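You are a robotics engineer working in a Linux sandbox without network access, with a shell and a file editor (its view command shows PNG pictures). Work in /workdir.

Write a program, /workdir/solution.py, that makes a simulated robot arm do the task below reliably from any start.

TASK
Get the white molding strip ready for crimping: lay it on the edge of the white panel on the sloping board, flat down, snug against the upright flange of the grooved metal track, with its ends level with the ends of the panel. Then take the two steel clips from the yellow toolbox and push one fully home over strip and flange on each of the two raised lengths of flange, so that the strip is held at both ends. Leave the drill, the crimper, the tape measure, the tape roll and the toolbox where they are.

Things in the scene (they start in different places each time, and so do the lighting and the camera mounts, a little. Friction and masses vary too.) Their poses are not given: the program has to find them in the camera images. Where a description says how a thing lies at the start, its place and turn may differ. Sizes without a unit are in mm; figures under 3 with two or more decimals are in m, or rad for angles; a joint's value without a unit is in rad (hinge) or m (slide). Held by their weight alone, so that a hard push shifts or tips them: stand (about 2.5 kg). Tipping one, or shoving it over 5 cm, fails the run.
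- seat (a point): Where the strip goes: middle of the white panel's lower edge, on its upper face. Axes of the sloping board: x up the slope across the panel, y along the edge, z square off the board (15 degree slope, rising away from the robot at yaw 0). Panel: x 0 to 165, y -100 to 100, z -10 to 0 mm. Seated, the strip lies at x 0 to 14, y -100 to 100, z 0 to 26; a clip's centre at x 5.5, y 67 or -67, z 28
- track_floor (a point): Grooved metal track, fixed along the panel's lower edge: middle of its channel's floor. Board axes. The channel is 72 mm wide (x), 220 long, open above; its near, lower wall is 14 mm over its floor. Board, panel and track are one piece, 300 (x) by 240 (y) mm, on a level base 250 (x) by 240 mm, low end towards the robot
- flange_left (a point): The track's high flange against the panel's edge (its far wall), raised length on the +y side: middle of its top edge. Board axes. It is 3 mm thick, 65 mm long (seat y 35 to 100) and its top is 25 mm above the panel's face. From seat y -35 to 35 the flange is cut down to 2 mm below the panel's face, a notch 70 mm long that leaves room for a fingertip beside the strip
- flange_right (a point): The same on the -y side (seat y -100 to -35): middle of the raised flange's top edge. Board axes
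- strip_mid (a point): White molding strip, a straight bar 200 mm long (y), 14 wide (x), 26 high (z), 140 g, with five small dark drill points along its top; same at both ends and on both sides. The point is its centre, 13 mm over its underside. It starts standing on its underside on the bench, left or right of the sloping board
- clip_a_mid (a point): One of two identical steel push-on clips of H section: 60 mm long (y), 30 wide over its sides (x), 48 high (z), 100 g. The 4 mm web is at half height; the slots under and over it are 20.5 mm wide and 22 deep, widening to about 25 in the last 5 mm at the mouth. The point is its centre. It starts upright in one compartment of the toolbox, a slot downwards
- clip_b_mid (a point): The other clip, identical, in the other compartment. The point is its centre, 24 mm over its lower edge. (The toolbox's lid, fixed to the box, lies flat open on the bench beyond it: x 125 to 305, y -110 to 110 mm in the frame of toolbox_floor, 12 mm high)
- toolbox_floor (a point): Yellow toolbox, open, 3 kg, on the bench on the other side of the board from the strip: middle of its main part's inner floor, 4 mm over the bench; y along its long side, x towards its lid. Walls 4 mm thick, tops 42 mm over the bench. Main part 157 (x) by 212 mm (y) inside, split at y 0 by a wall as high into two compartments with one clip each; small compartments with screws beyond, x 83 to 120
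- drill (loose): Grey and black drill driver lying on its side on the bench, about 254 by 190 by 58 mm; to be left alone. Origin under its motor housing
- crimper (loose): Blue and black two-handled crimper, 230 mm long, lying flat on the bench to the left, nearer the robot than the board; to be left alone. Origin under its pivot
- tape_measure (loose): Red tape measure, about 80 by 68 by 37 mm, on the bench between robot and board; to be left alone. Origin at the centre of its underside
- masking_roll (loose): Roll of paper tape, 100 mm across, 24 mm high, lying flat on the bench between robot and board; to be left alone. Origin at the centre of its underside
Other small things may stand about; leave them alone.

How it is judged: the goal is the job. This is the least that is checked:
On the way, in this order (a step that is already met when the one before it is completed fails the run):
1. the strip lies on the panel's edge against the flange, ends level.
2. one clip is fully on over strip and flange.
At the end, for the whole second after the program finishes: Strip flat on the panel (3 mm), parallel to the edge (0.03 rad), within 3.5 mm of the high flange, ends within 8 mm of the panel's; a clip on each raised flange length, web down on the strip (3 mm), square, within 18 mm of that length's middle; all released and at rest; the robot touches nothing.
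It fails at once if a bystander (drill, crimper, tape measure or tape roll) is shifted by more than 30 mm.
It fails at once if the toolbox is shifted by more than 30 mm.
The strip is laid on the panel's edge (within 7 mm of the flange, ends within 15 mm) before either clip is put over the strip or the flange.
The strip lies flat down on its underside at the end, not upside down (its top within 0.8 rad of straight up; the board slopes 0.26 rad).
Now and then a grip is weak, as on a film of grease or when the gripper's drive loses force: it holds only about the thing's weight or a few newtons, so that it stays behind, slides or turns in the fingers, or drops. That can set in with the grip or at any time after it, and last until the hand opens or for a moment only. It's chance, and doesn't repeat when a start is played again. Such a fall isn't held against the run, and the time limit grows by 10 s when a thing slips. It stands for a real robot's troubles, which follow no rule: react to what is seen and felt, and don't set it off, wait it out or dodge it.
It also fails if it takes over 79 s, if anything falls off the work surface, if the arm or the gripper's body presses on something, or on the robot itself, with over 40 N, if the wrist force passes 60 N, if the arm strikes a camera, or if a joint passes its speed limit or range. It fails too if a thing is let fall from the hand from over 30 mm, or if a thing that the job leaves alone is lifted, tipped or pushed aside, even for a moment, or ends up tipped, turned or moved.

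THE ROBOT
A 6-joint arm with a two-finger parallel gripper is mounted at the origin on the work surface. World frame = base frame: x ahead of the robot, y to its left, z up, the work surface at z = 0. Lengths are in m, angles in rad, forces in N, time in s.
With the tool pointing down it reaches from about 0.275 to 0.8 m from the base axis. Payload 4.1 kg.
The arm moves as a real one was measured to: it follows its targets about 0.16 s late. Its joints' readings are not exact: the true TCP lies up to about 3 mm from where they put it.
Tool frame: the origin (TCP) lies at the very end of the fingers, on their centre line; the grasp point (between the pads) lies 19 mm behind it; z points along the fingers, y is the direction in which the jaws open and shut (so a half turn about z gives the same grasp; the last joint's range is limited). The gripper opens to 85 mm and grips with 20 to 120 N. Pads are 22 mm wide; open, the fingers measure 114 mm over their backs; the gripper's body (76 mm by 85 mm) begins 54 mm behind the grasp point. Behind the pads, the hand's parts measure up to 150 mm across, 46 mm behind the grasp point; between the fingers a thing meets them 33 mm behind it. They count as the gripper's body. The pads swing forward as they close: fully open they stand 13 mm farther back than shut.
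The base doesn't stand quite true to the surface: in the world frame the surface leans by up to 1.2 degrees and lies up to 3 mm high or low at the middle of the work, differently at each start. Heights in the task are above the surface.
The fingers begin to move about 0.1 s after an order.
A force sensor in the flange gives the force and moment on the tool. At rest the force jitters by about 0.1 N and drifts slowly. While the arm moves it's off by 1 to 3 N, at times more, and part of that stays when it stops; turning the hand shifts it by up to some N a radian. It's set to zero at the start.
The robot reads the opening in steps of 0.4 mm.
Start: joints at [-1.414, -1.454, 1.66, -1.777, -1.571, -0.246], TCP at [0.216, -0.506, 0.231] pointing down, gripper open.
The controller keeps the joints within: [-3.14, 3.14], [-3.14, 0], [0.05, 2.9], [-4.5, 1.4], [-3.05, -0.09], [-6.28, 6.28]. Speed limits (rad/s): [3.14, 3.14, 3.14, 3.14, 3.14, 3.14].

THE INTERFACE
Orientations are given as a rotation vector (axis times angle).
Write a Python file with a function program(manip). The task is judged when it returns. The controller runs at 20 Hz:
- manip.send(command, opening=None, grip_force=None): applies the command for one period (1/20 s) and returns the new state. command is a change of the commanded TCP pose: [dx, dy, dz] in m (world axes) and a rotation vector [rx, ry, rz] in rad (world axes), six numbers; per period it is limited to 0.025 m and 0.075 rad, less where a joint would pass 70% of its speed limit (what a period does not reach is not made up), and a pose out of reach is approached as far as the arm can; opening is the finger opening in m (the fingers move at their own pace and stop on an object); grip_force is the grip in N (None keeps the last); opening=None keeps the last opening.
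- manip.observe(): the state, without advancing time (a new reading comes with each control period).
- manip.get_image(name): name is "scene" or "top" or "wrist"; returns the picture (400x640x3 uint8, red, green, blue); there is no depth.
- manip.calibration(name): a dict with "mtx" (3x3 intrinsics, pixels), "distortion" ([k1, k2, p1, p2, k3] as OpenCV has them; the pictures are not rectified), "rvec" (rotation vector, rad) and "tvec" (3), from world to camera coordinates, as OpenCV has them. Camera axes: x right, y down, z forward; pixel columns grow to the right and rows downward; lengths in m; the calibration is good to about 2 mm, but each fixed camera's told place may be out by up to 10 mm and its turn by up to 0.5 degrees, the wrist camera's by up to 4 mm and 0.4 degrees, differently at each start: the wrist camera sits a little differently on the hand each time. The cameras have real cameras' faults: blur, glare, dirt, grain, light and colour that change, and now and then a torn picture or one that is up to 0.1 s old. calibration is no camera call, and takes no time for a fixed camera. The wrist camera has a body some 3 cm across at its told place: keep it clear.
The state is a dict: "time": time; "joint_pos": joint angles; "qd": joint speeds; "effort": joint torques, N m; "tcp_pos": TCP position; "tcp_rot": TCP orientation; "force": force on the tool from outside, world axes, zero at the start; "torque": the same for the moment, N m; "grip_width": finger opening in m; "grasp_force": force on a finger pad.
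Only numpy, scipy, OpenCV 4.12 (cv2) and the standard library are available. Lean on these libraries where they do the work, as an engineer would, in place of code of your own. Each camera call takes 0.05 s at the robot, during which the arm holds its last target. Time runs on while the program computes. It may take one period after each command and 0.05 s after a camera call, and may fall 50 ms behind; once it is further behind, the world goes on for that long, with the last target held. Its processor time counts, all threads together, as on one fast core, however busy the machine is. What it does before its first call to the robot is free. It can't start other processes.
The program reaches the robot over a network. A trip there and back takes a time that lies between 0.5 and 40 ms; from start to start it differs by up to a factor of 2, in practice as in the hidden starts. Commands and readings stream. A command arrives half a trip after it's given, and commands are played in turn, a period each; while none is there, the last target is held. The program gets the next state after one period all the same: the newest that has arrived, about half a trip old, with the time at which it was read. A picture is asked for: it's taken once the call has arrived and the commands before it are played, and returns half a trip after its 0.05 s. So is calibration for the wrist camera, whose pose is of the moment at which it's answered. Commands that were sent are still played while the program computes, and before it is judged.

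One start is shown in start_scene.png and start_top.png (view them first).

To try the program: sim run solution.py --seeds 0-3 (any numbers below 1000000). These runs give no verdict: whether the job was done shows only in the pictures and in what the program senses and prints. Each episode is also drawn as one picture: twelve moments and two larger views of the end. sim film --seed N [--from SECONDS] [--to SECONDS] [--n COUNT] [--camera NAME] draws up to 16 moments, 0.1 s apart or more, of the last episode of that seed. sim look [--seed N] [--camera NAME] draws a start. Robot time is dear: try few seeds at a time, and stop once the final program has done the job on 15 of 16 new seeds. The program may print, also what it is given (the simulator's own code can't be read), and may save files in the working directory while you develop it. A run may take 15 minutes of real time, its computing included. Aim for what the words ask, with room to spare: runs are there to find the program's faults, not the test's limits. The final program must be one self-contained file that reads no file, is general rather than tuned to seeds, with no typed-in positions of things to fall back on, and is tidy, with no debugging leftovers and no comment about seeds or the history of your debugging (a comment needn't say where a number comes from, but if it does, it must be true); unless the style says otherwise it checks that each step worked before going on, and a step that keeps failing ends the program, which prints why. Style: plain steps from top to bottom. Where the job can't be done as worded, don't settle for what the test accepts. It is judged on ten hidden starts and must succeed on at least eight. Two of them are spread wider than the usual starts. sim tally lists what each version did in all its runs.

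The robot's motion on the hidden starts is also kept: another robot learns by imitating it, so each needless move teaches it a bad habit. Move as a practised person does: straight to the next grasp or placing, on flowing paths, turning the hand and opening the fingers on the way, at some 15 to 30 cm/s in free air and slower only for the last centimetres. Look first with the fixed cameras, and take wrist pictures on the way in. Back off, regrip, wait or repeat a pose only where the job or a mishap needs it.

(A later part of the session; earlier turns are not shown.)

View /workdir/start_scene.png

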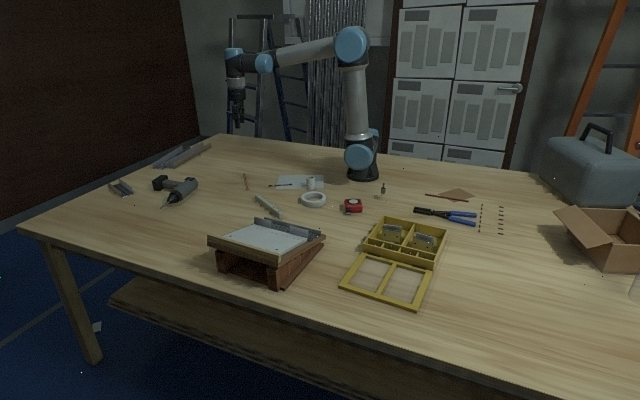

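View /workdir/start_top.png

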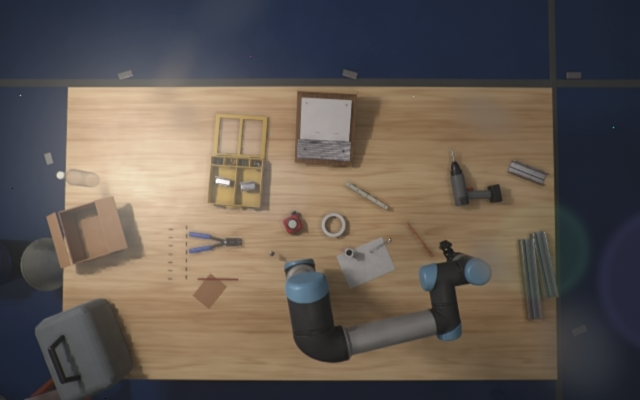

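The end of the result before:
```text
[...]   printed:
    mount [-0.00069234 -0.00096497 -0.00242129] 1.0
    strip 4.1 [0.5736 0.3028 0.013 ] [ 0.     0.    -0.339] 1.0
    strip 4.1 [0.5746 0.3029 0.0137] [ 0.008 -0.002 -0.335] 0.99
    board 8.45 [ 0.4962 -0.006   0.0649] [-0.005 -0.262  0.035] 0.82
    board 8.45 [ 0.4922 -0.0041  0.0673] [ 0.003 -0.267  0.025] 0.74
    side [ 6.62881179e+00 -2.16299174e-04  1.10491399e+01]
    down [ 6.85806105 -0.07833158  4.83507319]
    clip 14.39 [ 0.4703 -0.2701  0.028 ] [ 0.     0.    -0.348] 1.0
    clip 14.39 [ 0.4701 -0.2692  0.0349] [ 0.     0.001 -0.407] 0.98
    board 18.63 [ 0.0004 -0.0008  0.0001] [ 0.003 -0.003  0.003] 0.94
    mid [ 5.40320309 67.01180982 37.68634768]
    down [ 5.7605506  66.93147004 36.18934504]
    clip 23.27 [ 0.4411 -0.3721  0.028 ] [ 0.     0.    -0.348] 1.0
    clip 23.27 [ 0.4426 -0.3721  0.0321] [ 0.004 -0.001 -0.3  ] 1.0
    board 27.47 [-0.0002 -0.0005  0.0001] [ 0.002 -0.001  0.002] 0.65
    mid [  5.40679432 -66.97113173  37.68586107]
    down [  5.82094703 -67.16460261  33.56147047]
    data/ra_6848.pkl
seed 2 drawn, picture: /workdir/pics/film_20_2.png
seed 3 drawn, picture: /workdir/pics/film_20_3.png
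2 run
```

View /workdir/pics/film_20_3.png

```bash
cd /workdir; cat > v4.py <<'E'
import pickle,cv2,numpy as np,sys
d=pickle.load(open(sys.argv[1],'rb'))
o=[]
for i,(n,im,s) in enumerate(d['I']):
    if n=='wrist' and i>0:
        im=im.copy();cv2.putText(im,'%d t=%.1f'%(i,s['time']),(5,20),0,.6,(255,0,0),2);o.append(im[:,70:570])
while len(o)%4:o.append(0*o[0])
cv2.imwrite(sys.argv[2],np.vstack([np.hstack(o[i:i+4]) for i in range(0,len(o),4)])[...,::-1])
E
python3 v4.py data/ra_6848.pkl a.png; cat > v5.py <<'E'
import pickle,cv2,numpy as np,sys
np.set_printoptions(precision=1,suppress=True,linewidth=200)
d=pickle.load(open(sys.argv[1],'rb'));a,b=map(float,sys.argv[2:4])
p=d['L'][0][0]['tcp_pos'].copy()
for s,c,o in d['L']:
    p=p+c[:3]
    if a<=s['time']<=b:
        R=cv2.Rodrigues(s['tcp_rot'])[0];print('%.2f'%s['time'],p@R*1e3,(p-s['tcp_pos'])@R*1e3,s['force']@R,(s['torque']@R*100),'%.1f %.1f'%(s['grip_width']*1e3,s['grasp_force']),o)
E
python3 v5.py data/ra_6848.pkl 5.1 6.2;python3 v5.py data/ra_6848.pkl 9.2 12.3; python3 v5.py data/ra_6848.pkl 19 21
```

View /workdir/a.png

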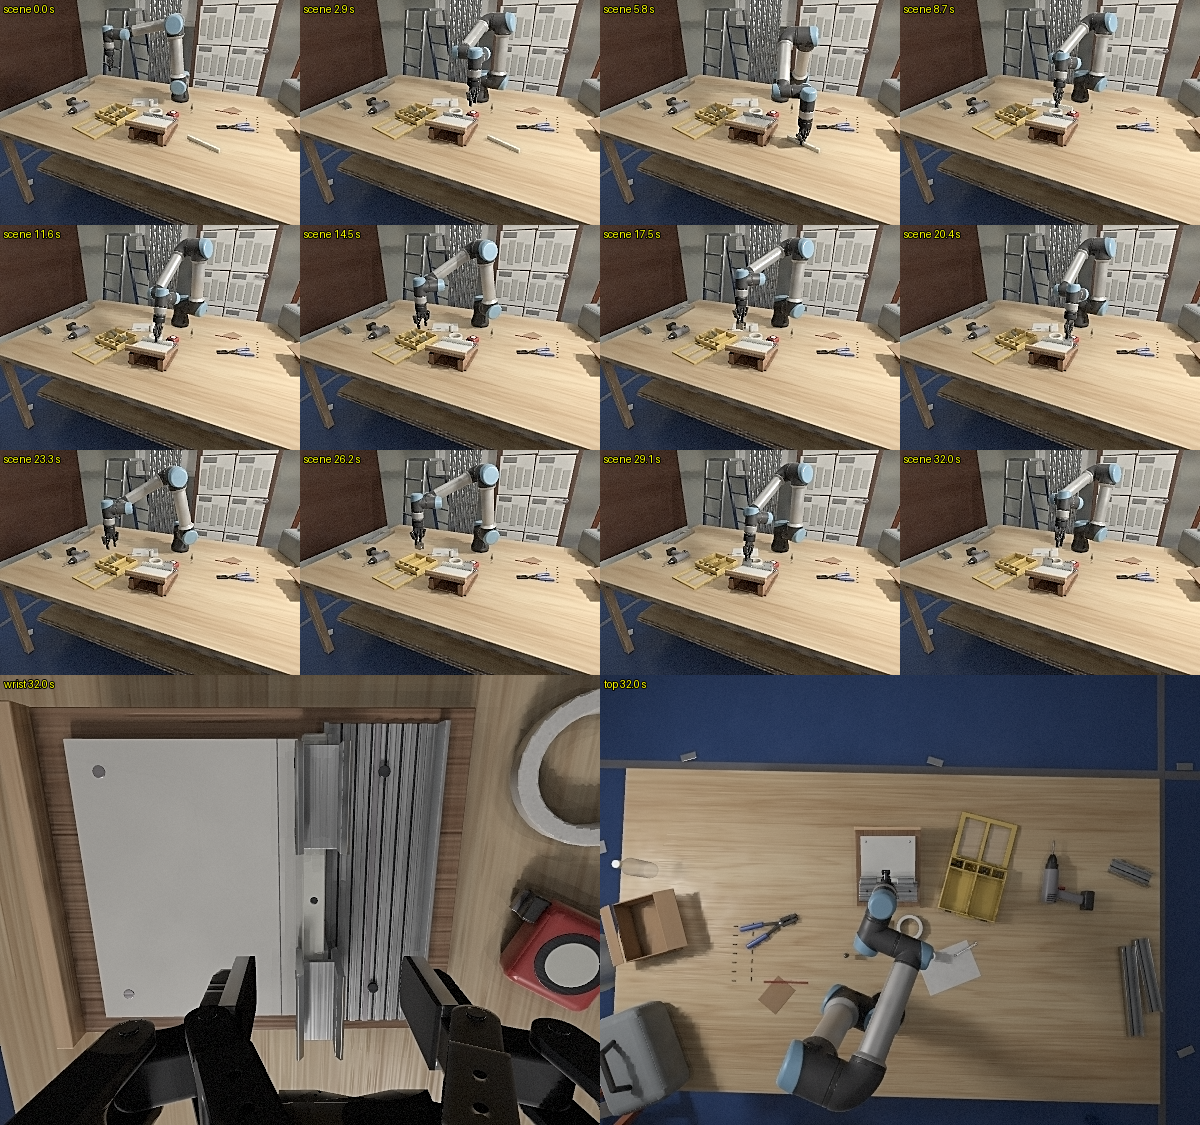

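```text
5.10 [-475.2 -442.9   -3.9] [-0.1 -0.1  4.2] [ 1.3 -0.9  0.4] [ 2.3  1.5 -0.7] 44.8 0.0 None
5.15 [-475.2 -442.9   -4. ] [-0.1 -0.1  2.3] [ 0.7 -0.6  0.6] [2.4 0.2 0.5] 44.8 0.0 None
5.20 [-475.3 -442.9   -3.9] [-0.1 -0.1  1.2] [ 0.7 -0.4  0.7] [ 0.9  0.1 -0.5] 44.8 0.0 None
5.32 [-475.3 -442.9   -3.7] [-0.  -0.   0.3] [ 0.7 -0.5 -0. ] [1.7 1.5 0.3] 44.8 0.0 0.0
5.37 [-475.3 -442.9   -3.7] [-0.  -0.   0.1] [ 0.4 -0.5  0.1] [0.4 2.7 0.5] 44.8 0.0 0.0
5.42 [-475.3 -442.9   -3.6] [-0.  -0.   0.1] [ 0.6 -0.5  0.3] [3.  0.6 0.9] 40.3 0.0 0.0
5.47 [-475.3 -442.9   -3.6] [-0. -0.  0.] [ 0.5 -0.4  0.2] [ 1.4  1.3 -1. ] 33.1 0.0 0.0
5.52 [-475.3 -442.9   -3.6] [-0.  0.  0.] [ 0.2 -0.4  0.2] [ 1.3  1.  -1.7] 25.5 0.0 0.0
5.57 [-475.3 -442.9   -3.6] [-0.  0.  0.] [ 0.5 -0.5  0.2] [3.  1.2 0.8] 17.9 0.0 0.0
5.62 [-475.3 -442.9   -3.4] [0.  0.1 0.2] [ 0.3 -1.2 -0.5] [ 9.6 -2.8  0.1] 12.5 60.6 0.0
5.67 [-475.3 -442.9   -3.4] [0.1 0.1 0.2] [ 1.  -0.4 -2.2] [-1.1  7.4 -1.6] 12.5 61.0 0.0
5.72 [-475.3 -442.9   -3.4] [0.1 0.1 0.2] [ 0.9 -0.5 -1.6] [-1.7  7.7  0.4] 12.5 61.0 0.0
5.77 [-475.3 -442.9   -3.4] [0.1 0.1 0.2] [ 0.7 -0.3 -1.7] [-1.2  4.8  0.8] 12.5 61.0 0.0
5.82 [-475.3 -442.9   -3.4] [0.1 0.1 0.2] [ 0.8 -0.7 -1.6] [-0.8  7.1 -1. ] 12.5 61.0 0.0
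5.87 [-475.3 -442.9   -3.4] [0.1 0.1 0.2] [ 0.8 -0.6 -1.5] [-0.2  7.  -1.3] 12.5 61.0 0.0
5.92 [-475.3 -442.9   -3.4] [0.1 0.1 0.2] [ 0.9 -0.6 -1.5] [-0.2  6.3 -1. ] 12.5 61.0 0.0
5.97 [-475.3 -442.9   -3.4] [0.1 0.1 0.2] [ 0.6 -0.5 -1.5] [-1.6  5.6 -0.8] 12.5 61.0 0.0
6.08 [-475.3 -442.9   -5.4] [ 0.1  0.1 -1.8] [ 0.8 -0.5 -1.1] [ 0.2  4.2 -2.3] 12.5 61.0 None
6.13 [-475.3 -442.9   -9.7] [-0.  -0.  -5.7] [ 0.6 -0.7  1.9] [ 3.5  2.4 -1.2] 12.5 60.6 None
6.18 [-475.3 -442.9  -16.1] [ -0.1  -0.1 -10.9] [ 0.8 -1.   2.2] [ 2.5  1.8 -0.6] 12.5 60.6 None
9.20 [  16.1 -503.5   45.2] [-0.2  0.1 11.8] [0.5 0.3 0.9] [-50.6  -0.3   0.2] 12.5 60.6 None
9.25 [  16.4 -503.4   48. ] [-0.1  0.1 10.7] [0.4 0.4 0.6] [-49.9   2.1  -0.4] 12.5 60.6 None
9.30 [  16.5 -503.4   50.2] [-0.1  0.1  9.3] [0.6 0.4 0.4] [-52.    2.    0.2] 12.5 60.6 None
9.35 [  16.5 -503.3   51.9] [-0.   0.1  7.7] [0.4 0.8 1.1] [-51.7   0.6   0.8] 12.5 60.6 None
9.40 [  16.6 -503.3   53. ] [-0.   0.   6.1] [0.8 0.4 1. ] [-50.5   1.8  -1.1] 12.5 60.6 None
9.45 [  16.6 -503.3   53.5] [ 0.  -0.   4.4] [0.9 0.6 0.7] [-49.5   2.9   0.2] 12.5 60.6 None
9.50 [  16.6 -503.3   53.5] [ 0.  -0.1  2.7] [ 1.1 -0.3  0.6] [-49.7   1.    0.4] 12.5 60.6 None
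9.55 [  16.6 -503.3   53.5] [ 0.  -0.1  1.5] [0.7 0.2 0.7] [-49.4   1.1  -1.3] 12.5 60.6 None
9.60 [  16.6 -503.3   53.5] [ 0.  -0.2  0.8] [0.6 0.4 0.8] [-50.5  -0.1  -0.3] 12.5 60.6 None
9.71 [  16.6 -502.9   53.6] [0.  0.3 0.1] [0.6 0.3 0.8] [-49.6   2.7   0.3] 12.5 60.6 None
9.76 [  16.6 -502.5   53.6] [0.  0.6 0. ] [ 0.5 -0.1  0.7] [-49.8   1.3  -1.4] 12.5 60.6 None
9.81 [  16.6 -502.1   53.7] [-0.   0.9 -0. ] [0.6 0.2 1. ] [-47.9   1.    0.9] 12.5 60.6 None
9.86 [  16.6 -501.7   53.7] [ 0.   1.  -0.1] [0.5 0.4 1. ] [-49.6   1.1  -1.4] 12.5 60.6 None
9.91 [  16.6 -501.3   53.7] [ 0.   1.1 -0.1] [ 0.6 -0.   0.7] [-50.5  -0.4  -0.8] 12.5 60.6 None
9.96 [  16.6 -500.9   53.6] [ 0.   1.1 -0.1] [0.6 0.2 0.9] [-49.9   0.8  -1.7] 12.5 60.6 None
10.01 [  16.6 -500.5   53.7] [ 0.   1.1 -0.1] [ 0.6 -0.   0.9] [-49.9   1.7  -0.8] 12.5 60.6 None
10.06 [  16.6 -500.1   53.7] [ 0.   1.1 -0.1] [0.1 0.1 1. ] [-50.4   1.8  -1.8] 12.5 60.6 None
10.11 [  16.6 -499.7   53.7] [ 0.   1.2 -0.1] [0.1 0.  1.4] [-50.    1.1  -0.3] 12.5 60.6 None
10.16 [  16.6 -499.3   53.7] [ 0.   1.2 -0.1] [ 0.5 -0.2  1.2] [-50.1   1.6  -0.5] 12.5 60.6 None
10.21 [  16.6 -498.9   53.7] [ 0.   1.2 -0.1] [ 0.5 -0.1  1.1] [-49.9   1.   -1.8] 12.5 60.6 None
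10.26 [  16.6 -498.5   53.7] [ 0.   1.2 -0.1] [ 1.2 -0.2  1.1] [-49.3   2.8   0. ] 12.5 60.6 None
10.31 [  16.7 -498.1   53.7] [ 0.   1.2 -0.1] [ 0.9 -0.7  1.3] [-21.4  -1.5  -9.9] 12.5 60.6 None
10.36 [  16.7 -497.6   53.9] [0.  1.3 0. ] [ 0.9 -2.6  1.9] [ 25.8  -4.4 -20. ] 12.5 60.6 None
10.41 [  16.8 -497.2   54.3] [0.  1.6 0.1] [ 0.4 -5.7  2.8] [115.3  -6.7 -17.3] 12.5 60.5 None
10.46 [  16.8 -498.8   54.7] [-0.  -0.1  0.3] [ 0.3 -6.6  2.3] [150.9 -10.3 -15.2] 12.5 60.4 None
10.51 [  16.8 -498.8   54.8] [-0.  -0.2  0.3] [ 0.2 -5.8  1.4] [119.  -10.7 -14. ] 12.5 60.5 None
10.56 [  16.8 -498.8   54.5] [ 0.  -0.1  0.3] [-0.1 -3.1  0.8] [ 43.3  -8.2 -13.5] 12.5 60.7 None
10.61 [  16.8 -498.8   54.2] [ 0.  -0.1  0.2] [ 0.4 -2.   1.1] [  8.5   0.3 -14.4] 12.5 60.7 None
10.66 [  16.8 -498.8   54.1] [-0.  -0.   0.1] [ 0.5 -1.4  1. ] [ -6.4   4.8 -13.9] 12.5 60.7 None
10.71 [  16.7 -498.8   54. ] [-0.   0.   0.1] [ 0.5 -1.2  1. ] [-12.8   3.7 -14.4] 12.5 60.7 None
10.76 [  16.7 -498.8   54.3] [-0.   0.   0.4] [ 0.5 -0.9  1.3] [-16.3   3.9 -11.9] 12.5 60.7 None
10.81 [  16.7 -498.8   54.7] [-0.   0.   0.8] [ 0.4 -0.8  1. ] [-18.8   1.9 -10.4] 12.5 60.6 None
10.86 [  16.7 -498.8   55.1] [-0.  0.  1.] [ 0.4 -1.1  1.2] [-19.4   2.4 -11.1] 12.5 60.6 None
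10.91 [  16.7 -498.8   55.5] [-0.   0.1  1.1] [ 0.5 -1.   0.8] [-19.9   4.  -11.5] 12.5 60.6 None
10.96 [  16.7 -498.8   55.9] [0.  0.1 1.2] [ 0.3 -0.8  0.8] [-19.5   2.7  -9.5] 12.5 60.6 None
11.01 [  16.7 -498.8   56.3] [0.  0.1 1.2] [ 0.2 -1.3  1.2] [-16.5   2.1 -11.2] 12.5 60.6 None
11.06 [  16.7 -498.8   56.7] [-0.   0.1  1.3] [ 0.3 -0.9  0.6] [-17.9   3.7  -9.9] 12.5 60.7 None
11.11 [  16.7 -498.8   57.1] [-0.   0.1  1.3] [ 0.5 -1.1  0.9] [-16.2   2.  -11.5] 12.5 60.7 None
11.16 [  16.7 -498.8   57.5] [-0.   0.1  1.3] [ 0.5 -1.1  1.1] [-14.7   2.3 -11.1] 12.5 60.7 None
11.21 [  16.7 -498.8   57.9] [0.  0.1 1.3] [ 0.4 -1.4  0.9] [-16.3   4.6 -10.2] 12.5 60.7 None
11.26 [  16.7 -498.8   58.3] [-0.   0.1  1.3] [ 0.5 -1.   1. ] [-14.2   1.5 -11.2] 12.5 60.7 None
11.31 [  16.7 -498.8   58.7] [-0.   0.1  1.3] [ 0.5 -1.1  1.3] [-12.8   3.9 -13.6] 12.5 60.7 None
11.36 [  16.7 -498.8   59.1] [-0.   0.1  1.3] [ 0.4 -1.   0.9] [-13.    2.3 -12.3] 12.5 60.7 None
11.41 [  16.7 -498.8   59.5] [-0.   0.1  1.3] [ 0.3 -1.1  0.9] [-12.8   3.7 -12.6] 12.5 60.7 None
11.46 [  16.7 -498.8   59.9] [-0.   0.1  1.3] [ 0.6 -0.8  1.1] [-11.8   2.7 -12.4] 12.5 60.7 None
11.51 [  16.7 -498.8   60.3] [-0.   0.1  1.3] [ 0.3 -0.9  1.1] [-10.7   2.8 -13.8] 12.5 60.7 None
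11.56 [  16.7 -498.8   60.8] [-0.   0.1  1.3] [ 0.4 -0.9  1. ] [ -9.5   4.6 -12.7] 12.5 60.7 None
11.61 [  16.7 -498.8   61.2] [-0.   0.1  1.3] [ 0.3 -1.1  0.9] [ -9.9   2.1 -13.2] 12.5 60.7 None
11.66 [  16.7 -498.8   61.6] [-0.   0.1  1.4] [ -0.2   2.5 -11.2] [-105.6  -20.    -8.7] 12.5 62.3 None
11.71 [  16.7 -498.8   60.7] [-0.1  0.4 -0.1] [ -1.4   5.3 -20.6] [-169.   -46.    -5.4] 12.5 63.6 None
11.76 [  16.7 -498.7   61. ] [-0.1  0.6 -0. ] [ -0.6   4.1 -15.6] [-136.5  -35.6   -4.5] 12.5 63.2 None
11.81 [  16.7 -498.8   60.9] [-0.1  0.5  0. ] [ 0.5 -0.2 -4.4] [-17.7  -1.2  -2.6] 12.5 61.5 None
11.86 [  16.7 -498.8   60.7] [-0.1  0.4  0.1] [ 0.7 -0.2 -2.6] [-27.6   1.8  -1.3] 12.5 61.2 None
11.91 [  16.7 -498.8   60.5] [-0.1  0.3  0.1] [ 0.8 -0.4 -1.6] [-27.6   2.8  -1.2] 12.5 61.1 None
11.96 [  16.7 -498.8   60.4] [-0.1  0.2  0.1] [ 0.5 -0.8 -0.7] [-16.    7.6  -7.7] 12.5 60.9 None
12.01 [  16.7 -498.8   60.4] [-0.1  0.2  0.1] [ 0.9 -0.9 -0.4] [-15.    8.1  -7.1] 12.5 60.9 0.04
12.06 [  16.7 -498.8   60.3] [-0.1  0.2  0.1] [ 0.8 -1.  -0.4] [-11.3   7.7  -8.4] 12.5 60.8 0.04
12.11 [  16.7 -498.8   60.2] [-0.   0.1  0. ] [ 0.2 -0.1 -0. ] [-41.4  -1.3  -1.6] 17.5 0.0 0.04
12.16 [  16.6 -498.9   60.1] [-0.  0.  0.] [0.4 0.1 0.4] [-44.3  -0.2  -1.1] 24.7 0.0 0.04
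12.21 [  16.6 -498.9   60.1] [-0.  0.  0.] [0.1 0.1 0. ] [-44.9   0.1  -0.7] 32.3 0.0 0.04
12.26 [  16.6 -498.9   60.1] [-0. -0.  0.] [ 0.3 -0.3  0.1] [-42.8  -0.9  -1.3] 39.1 0.0 0.04
19.03 [ -50.4 -497.6    8. ] [-0.  -0.1  6.9] [0.6 0.1 0.4] [-50.7   1.1  -0.9] 28.5 59.4 None
19.08 [ -50.4 -497.6    9.3] [ 0.  -0.1  6. ] [0.5 0.2 1.2] [-51.9   0.1   0.7] 28.5 59.4 None
19.13 [ -50.4 -497.6   10.2] [ 0.  -0.1  4.8] [0.3 0.4 1.3] [-50.3   2.    0.4] 28.5 59.4 None
19.18 [ -50.4 -497.6   10.6] [ 0.  -0.1  3.5] [1.3 0.6 1.1] [-49.5   1.8  -1.1] 28.5 59.4 None
19.23 [ -50.4 -497.6   12. ] [ 0.  -0.2  3.6] [0.9 0.6 0.9] [-50.1   1.7  -0.7] 28.5 59.4 None
19.28 [ -50.4 -497.6   13.6] [ 0.  -0.1  4. ] [0.9 0.3 0.4] [-50.1   3.1  -0.9] 28.5 59.4 None
19.33 [ -50.4 -497.6   15.2] [ 0.  -0.1  4.3] [0.7 0.2 0.5] [-49.5   1.4  -0.8] 28.5 59.4 None
19.38 [ -50.4 -497.6   16.7] [ 0.  -0.1  4.5] [1.2 0.1 0.8] [-50.7   1.3   1.7] 28.5 59.4 None
19.43 [ -50.4 -497.6   18.2] [ 0.  -0.1  4.6] [0.7 0.3 0.5] [-50.4   0.7  -1. ] 28.5 59.4 None
19.48 [ -50.4 -497.6   19.7] [ 0.  -0.1  4.6] [0.9 0.2 1.4] [-52.7   1.3   0.2] 28.5 59.4 None
19.53 [ -50.4 -497.6   21.2] [ 0.  -0.1  4.7] [ 0.8 -0.1  0.8] [-50.4   2.   -2.8] 28.5 59.4 None
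19.58 [ -50.4 -497.6   22.7] [ 0.  -0.1  4.7] [ 0.5 -0.1  0.9] [-49.8   1.6   0.4] 28.5 59.4 None
19.63 [ -50.4 -497.6   24.2] [ 0.  -0.1  4.7] [ 0.6 -0.1  0.9] [-49.9   1.3  -0.6] 28.5 59.4 None
19.68 [ -50.4 -497.6   25.7] [ 0.  -0.1  4.7] [ 0.  -0.3  0.5] [-48.7   1.7  -1.2] 28.5 59.4 None
19.73 [ -50.4 -497.6   27.2] [ 0.  -0.1  4.7] [0.5 0.  0.5] [-50.8   0.9  -0.9] 28.5 59.4 None
19.78 [ -50.4 -497.6   28.7] [ 0.  -0.1  4.7] [ 1.4 -0.2  0.9] [-50.2   2.3  -1. ] 28.5 59.4 None
19.83 [ -50.4 -497.6   30.2] [ 0.  -0.1  4.7] [ 0.8 -0.4  0.9] [-49.2   0.6   0.4] 28.5 59.4 None
19.88 [ -50.4 -497.6   31.7] [ 0.  -0.1  4.7] [ 0.1 -0.   0.8] [-50.1   1.1  -1.2] 28.5 59.4 None
19.93 [ -50.4 -497.6   32.1] [ 0.  -0.1  3.6] [-1.4  2.1 -6.2] [-77.7 -29.1  -0.2] 28.5 60.3 None
19.98 [ -50.2 -497.5   29.9] [-0.1  0.9 -0.4] [ -1.8   9.7 -45.7] [-326.   -41.7   -0.8] 28.5 64.9 None
20.03 [ -50.2 -497.5   30.8] [-0.1  1.4 -0.3] [ -1.5   5.1 -30.7] [-189.9  -32.4    8.8] 28.5 63.2 None
20.08 [ -50.2 -497.5   30.4] [-0.1  1.2 -0.2] [-0.1 -1.3 -9.5] [-4.3  8.6 -1.9] 28.5 60.6 None
20.13 [ -50.3 -497.5   29.7] [-0.1  0.7 -0.1] [ 0.8 -0.5 -4.9] [-25.5  16.6  -0.5] 28.5 60.1 None
20.18 [ -50.3 -497.6   29.3] [-0.1  0.4 -0. ] [ 1.2 -0.3 -2.7] [-32.9  16.7  -1.8] 28.5 59.9 None
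20.23 [ -50.3 -497.6   29. ] [-0.1  0.3  0. ] [ 0.7  0.  -2. ] [-38.6  13.2  -1.1] 28.5 59.7 None
20.35 [ -50.4 -497.6   28.8] [-0.   0.1  0. ] [ 0.6  0.6 -1.1] [-39.5   8.8  -0.3] 28.5 59.7 0.055
20.40 [ -50.4 -497.6   28.8] [-0.   0.1  0. ] [ 0.5  0.2 -0.9] [-39.8   9.8  -2.1] 28.5 59.6 0.055
20.45 [ -50.4 -497.6   28.6] [-0. -0. -0.] [ 0.8  0.6 -0.1] [-43.4   0.4   0.1] 33.1 0.0 0.055
20.50 [ -50.4 -497.6   28.6] [-0.  0.  0.] [0.4 0.4 0.1] [-42.6   2.   -1.1] 40.3 0.0 0.055
20.55 [ -50.4 -497.6   28.6] [-0. -0.  0.] [ 0.5  0.4 -0.1] [-44.2   0.1  -0.4] 47.9 0.0 0.055
20.60 [ -50.4 -497.6   28.6] [-0.  0.  0.] [ 0.6  0.3 -0. ] [-43.    1.9   1. ] 54.3 0.0 0.055
20.65 [ -50.4 -497.6   28.6] [-0. -0. -0.] [ 0.6  0.4 -0. ] [-43.4   0.8  -0.5] 55.1 0.0 0.055
20.70 [ -50.4 -497.6   28.6] [-0.  0.  0.] [ 0.5  0.3 -0.1] [-41.8   0.8  -2.2] 55.1 0.0 0.055
20.82 [ -50.4 -497.6   26.7] [-0.  -0.  -1.9] [ 0.4  0.2 -0.1] [-42.5   1.9   0.2] 55.1 0.0 0.055
20.87 [ -50.4 -497.6   22.8] [ 0.  -0.1 -5.5] [ 0.4 -0.2  0.3] [-44.    0.2   0.1] 55.1 0.0 0.055
20.92 [ -50.4 -497.6   17. ] [ -0.   -0.1 -10.2] [ 0.3 -0.3  0.6] [-42.2   0.6   0.4] 55.1 0.0 0.055
20.97 [ -50.4 -497.6    9.2] [  0.   -0.2 -15.5] [ 0.2 -0.3  1.6] [-40.6   1.   -0.7] 55.1 0.0 0.055
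```

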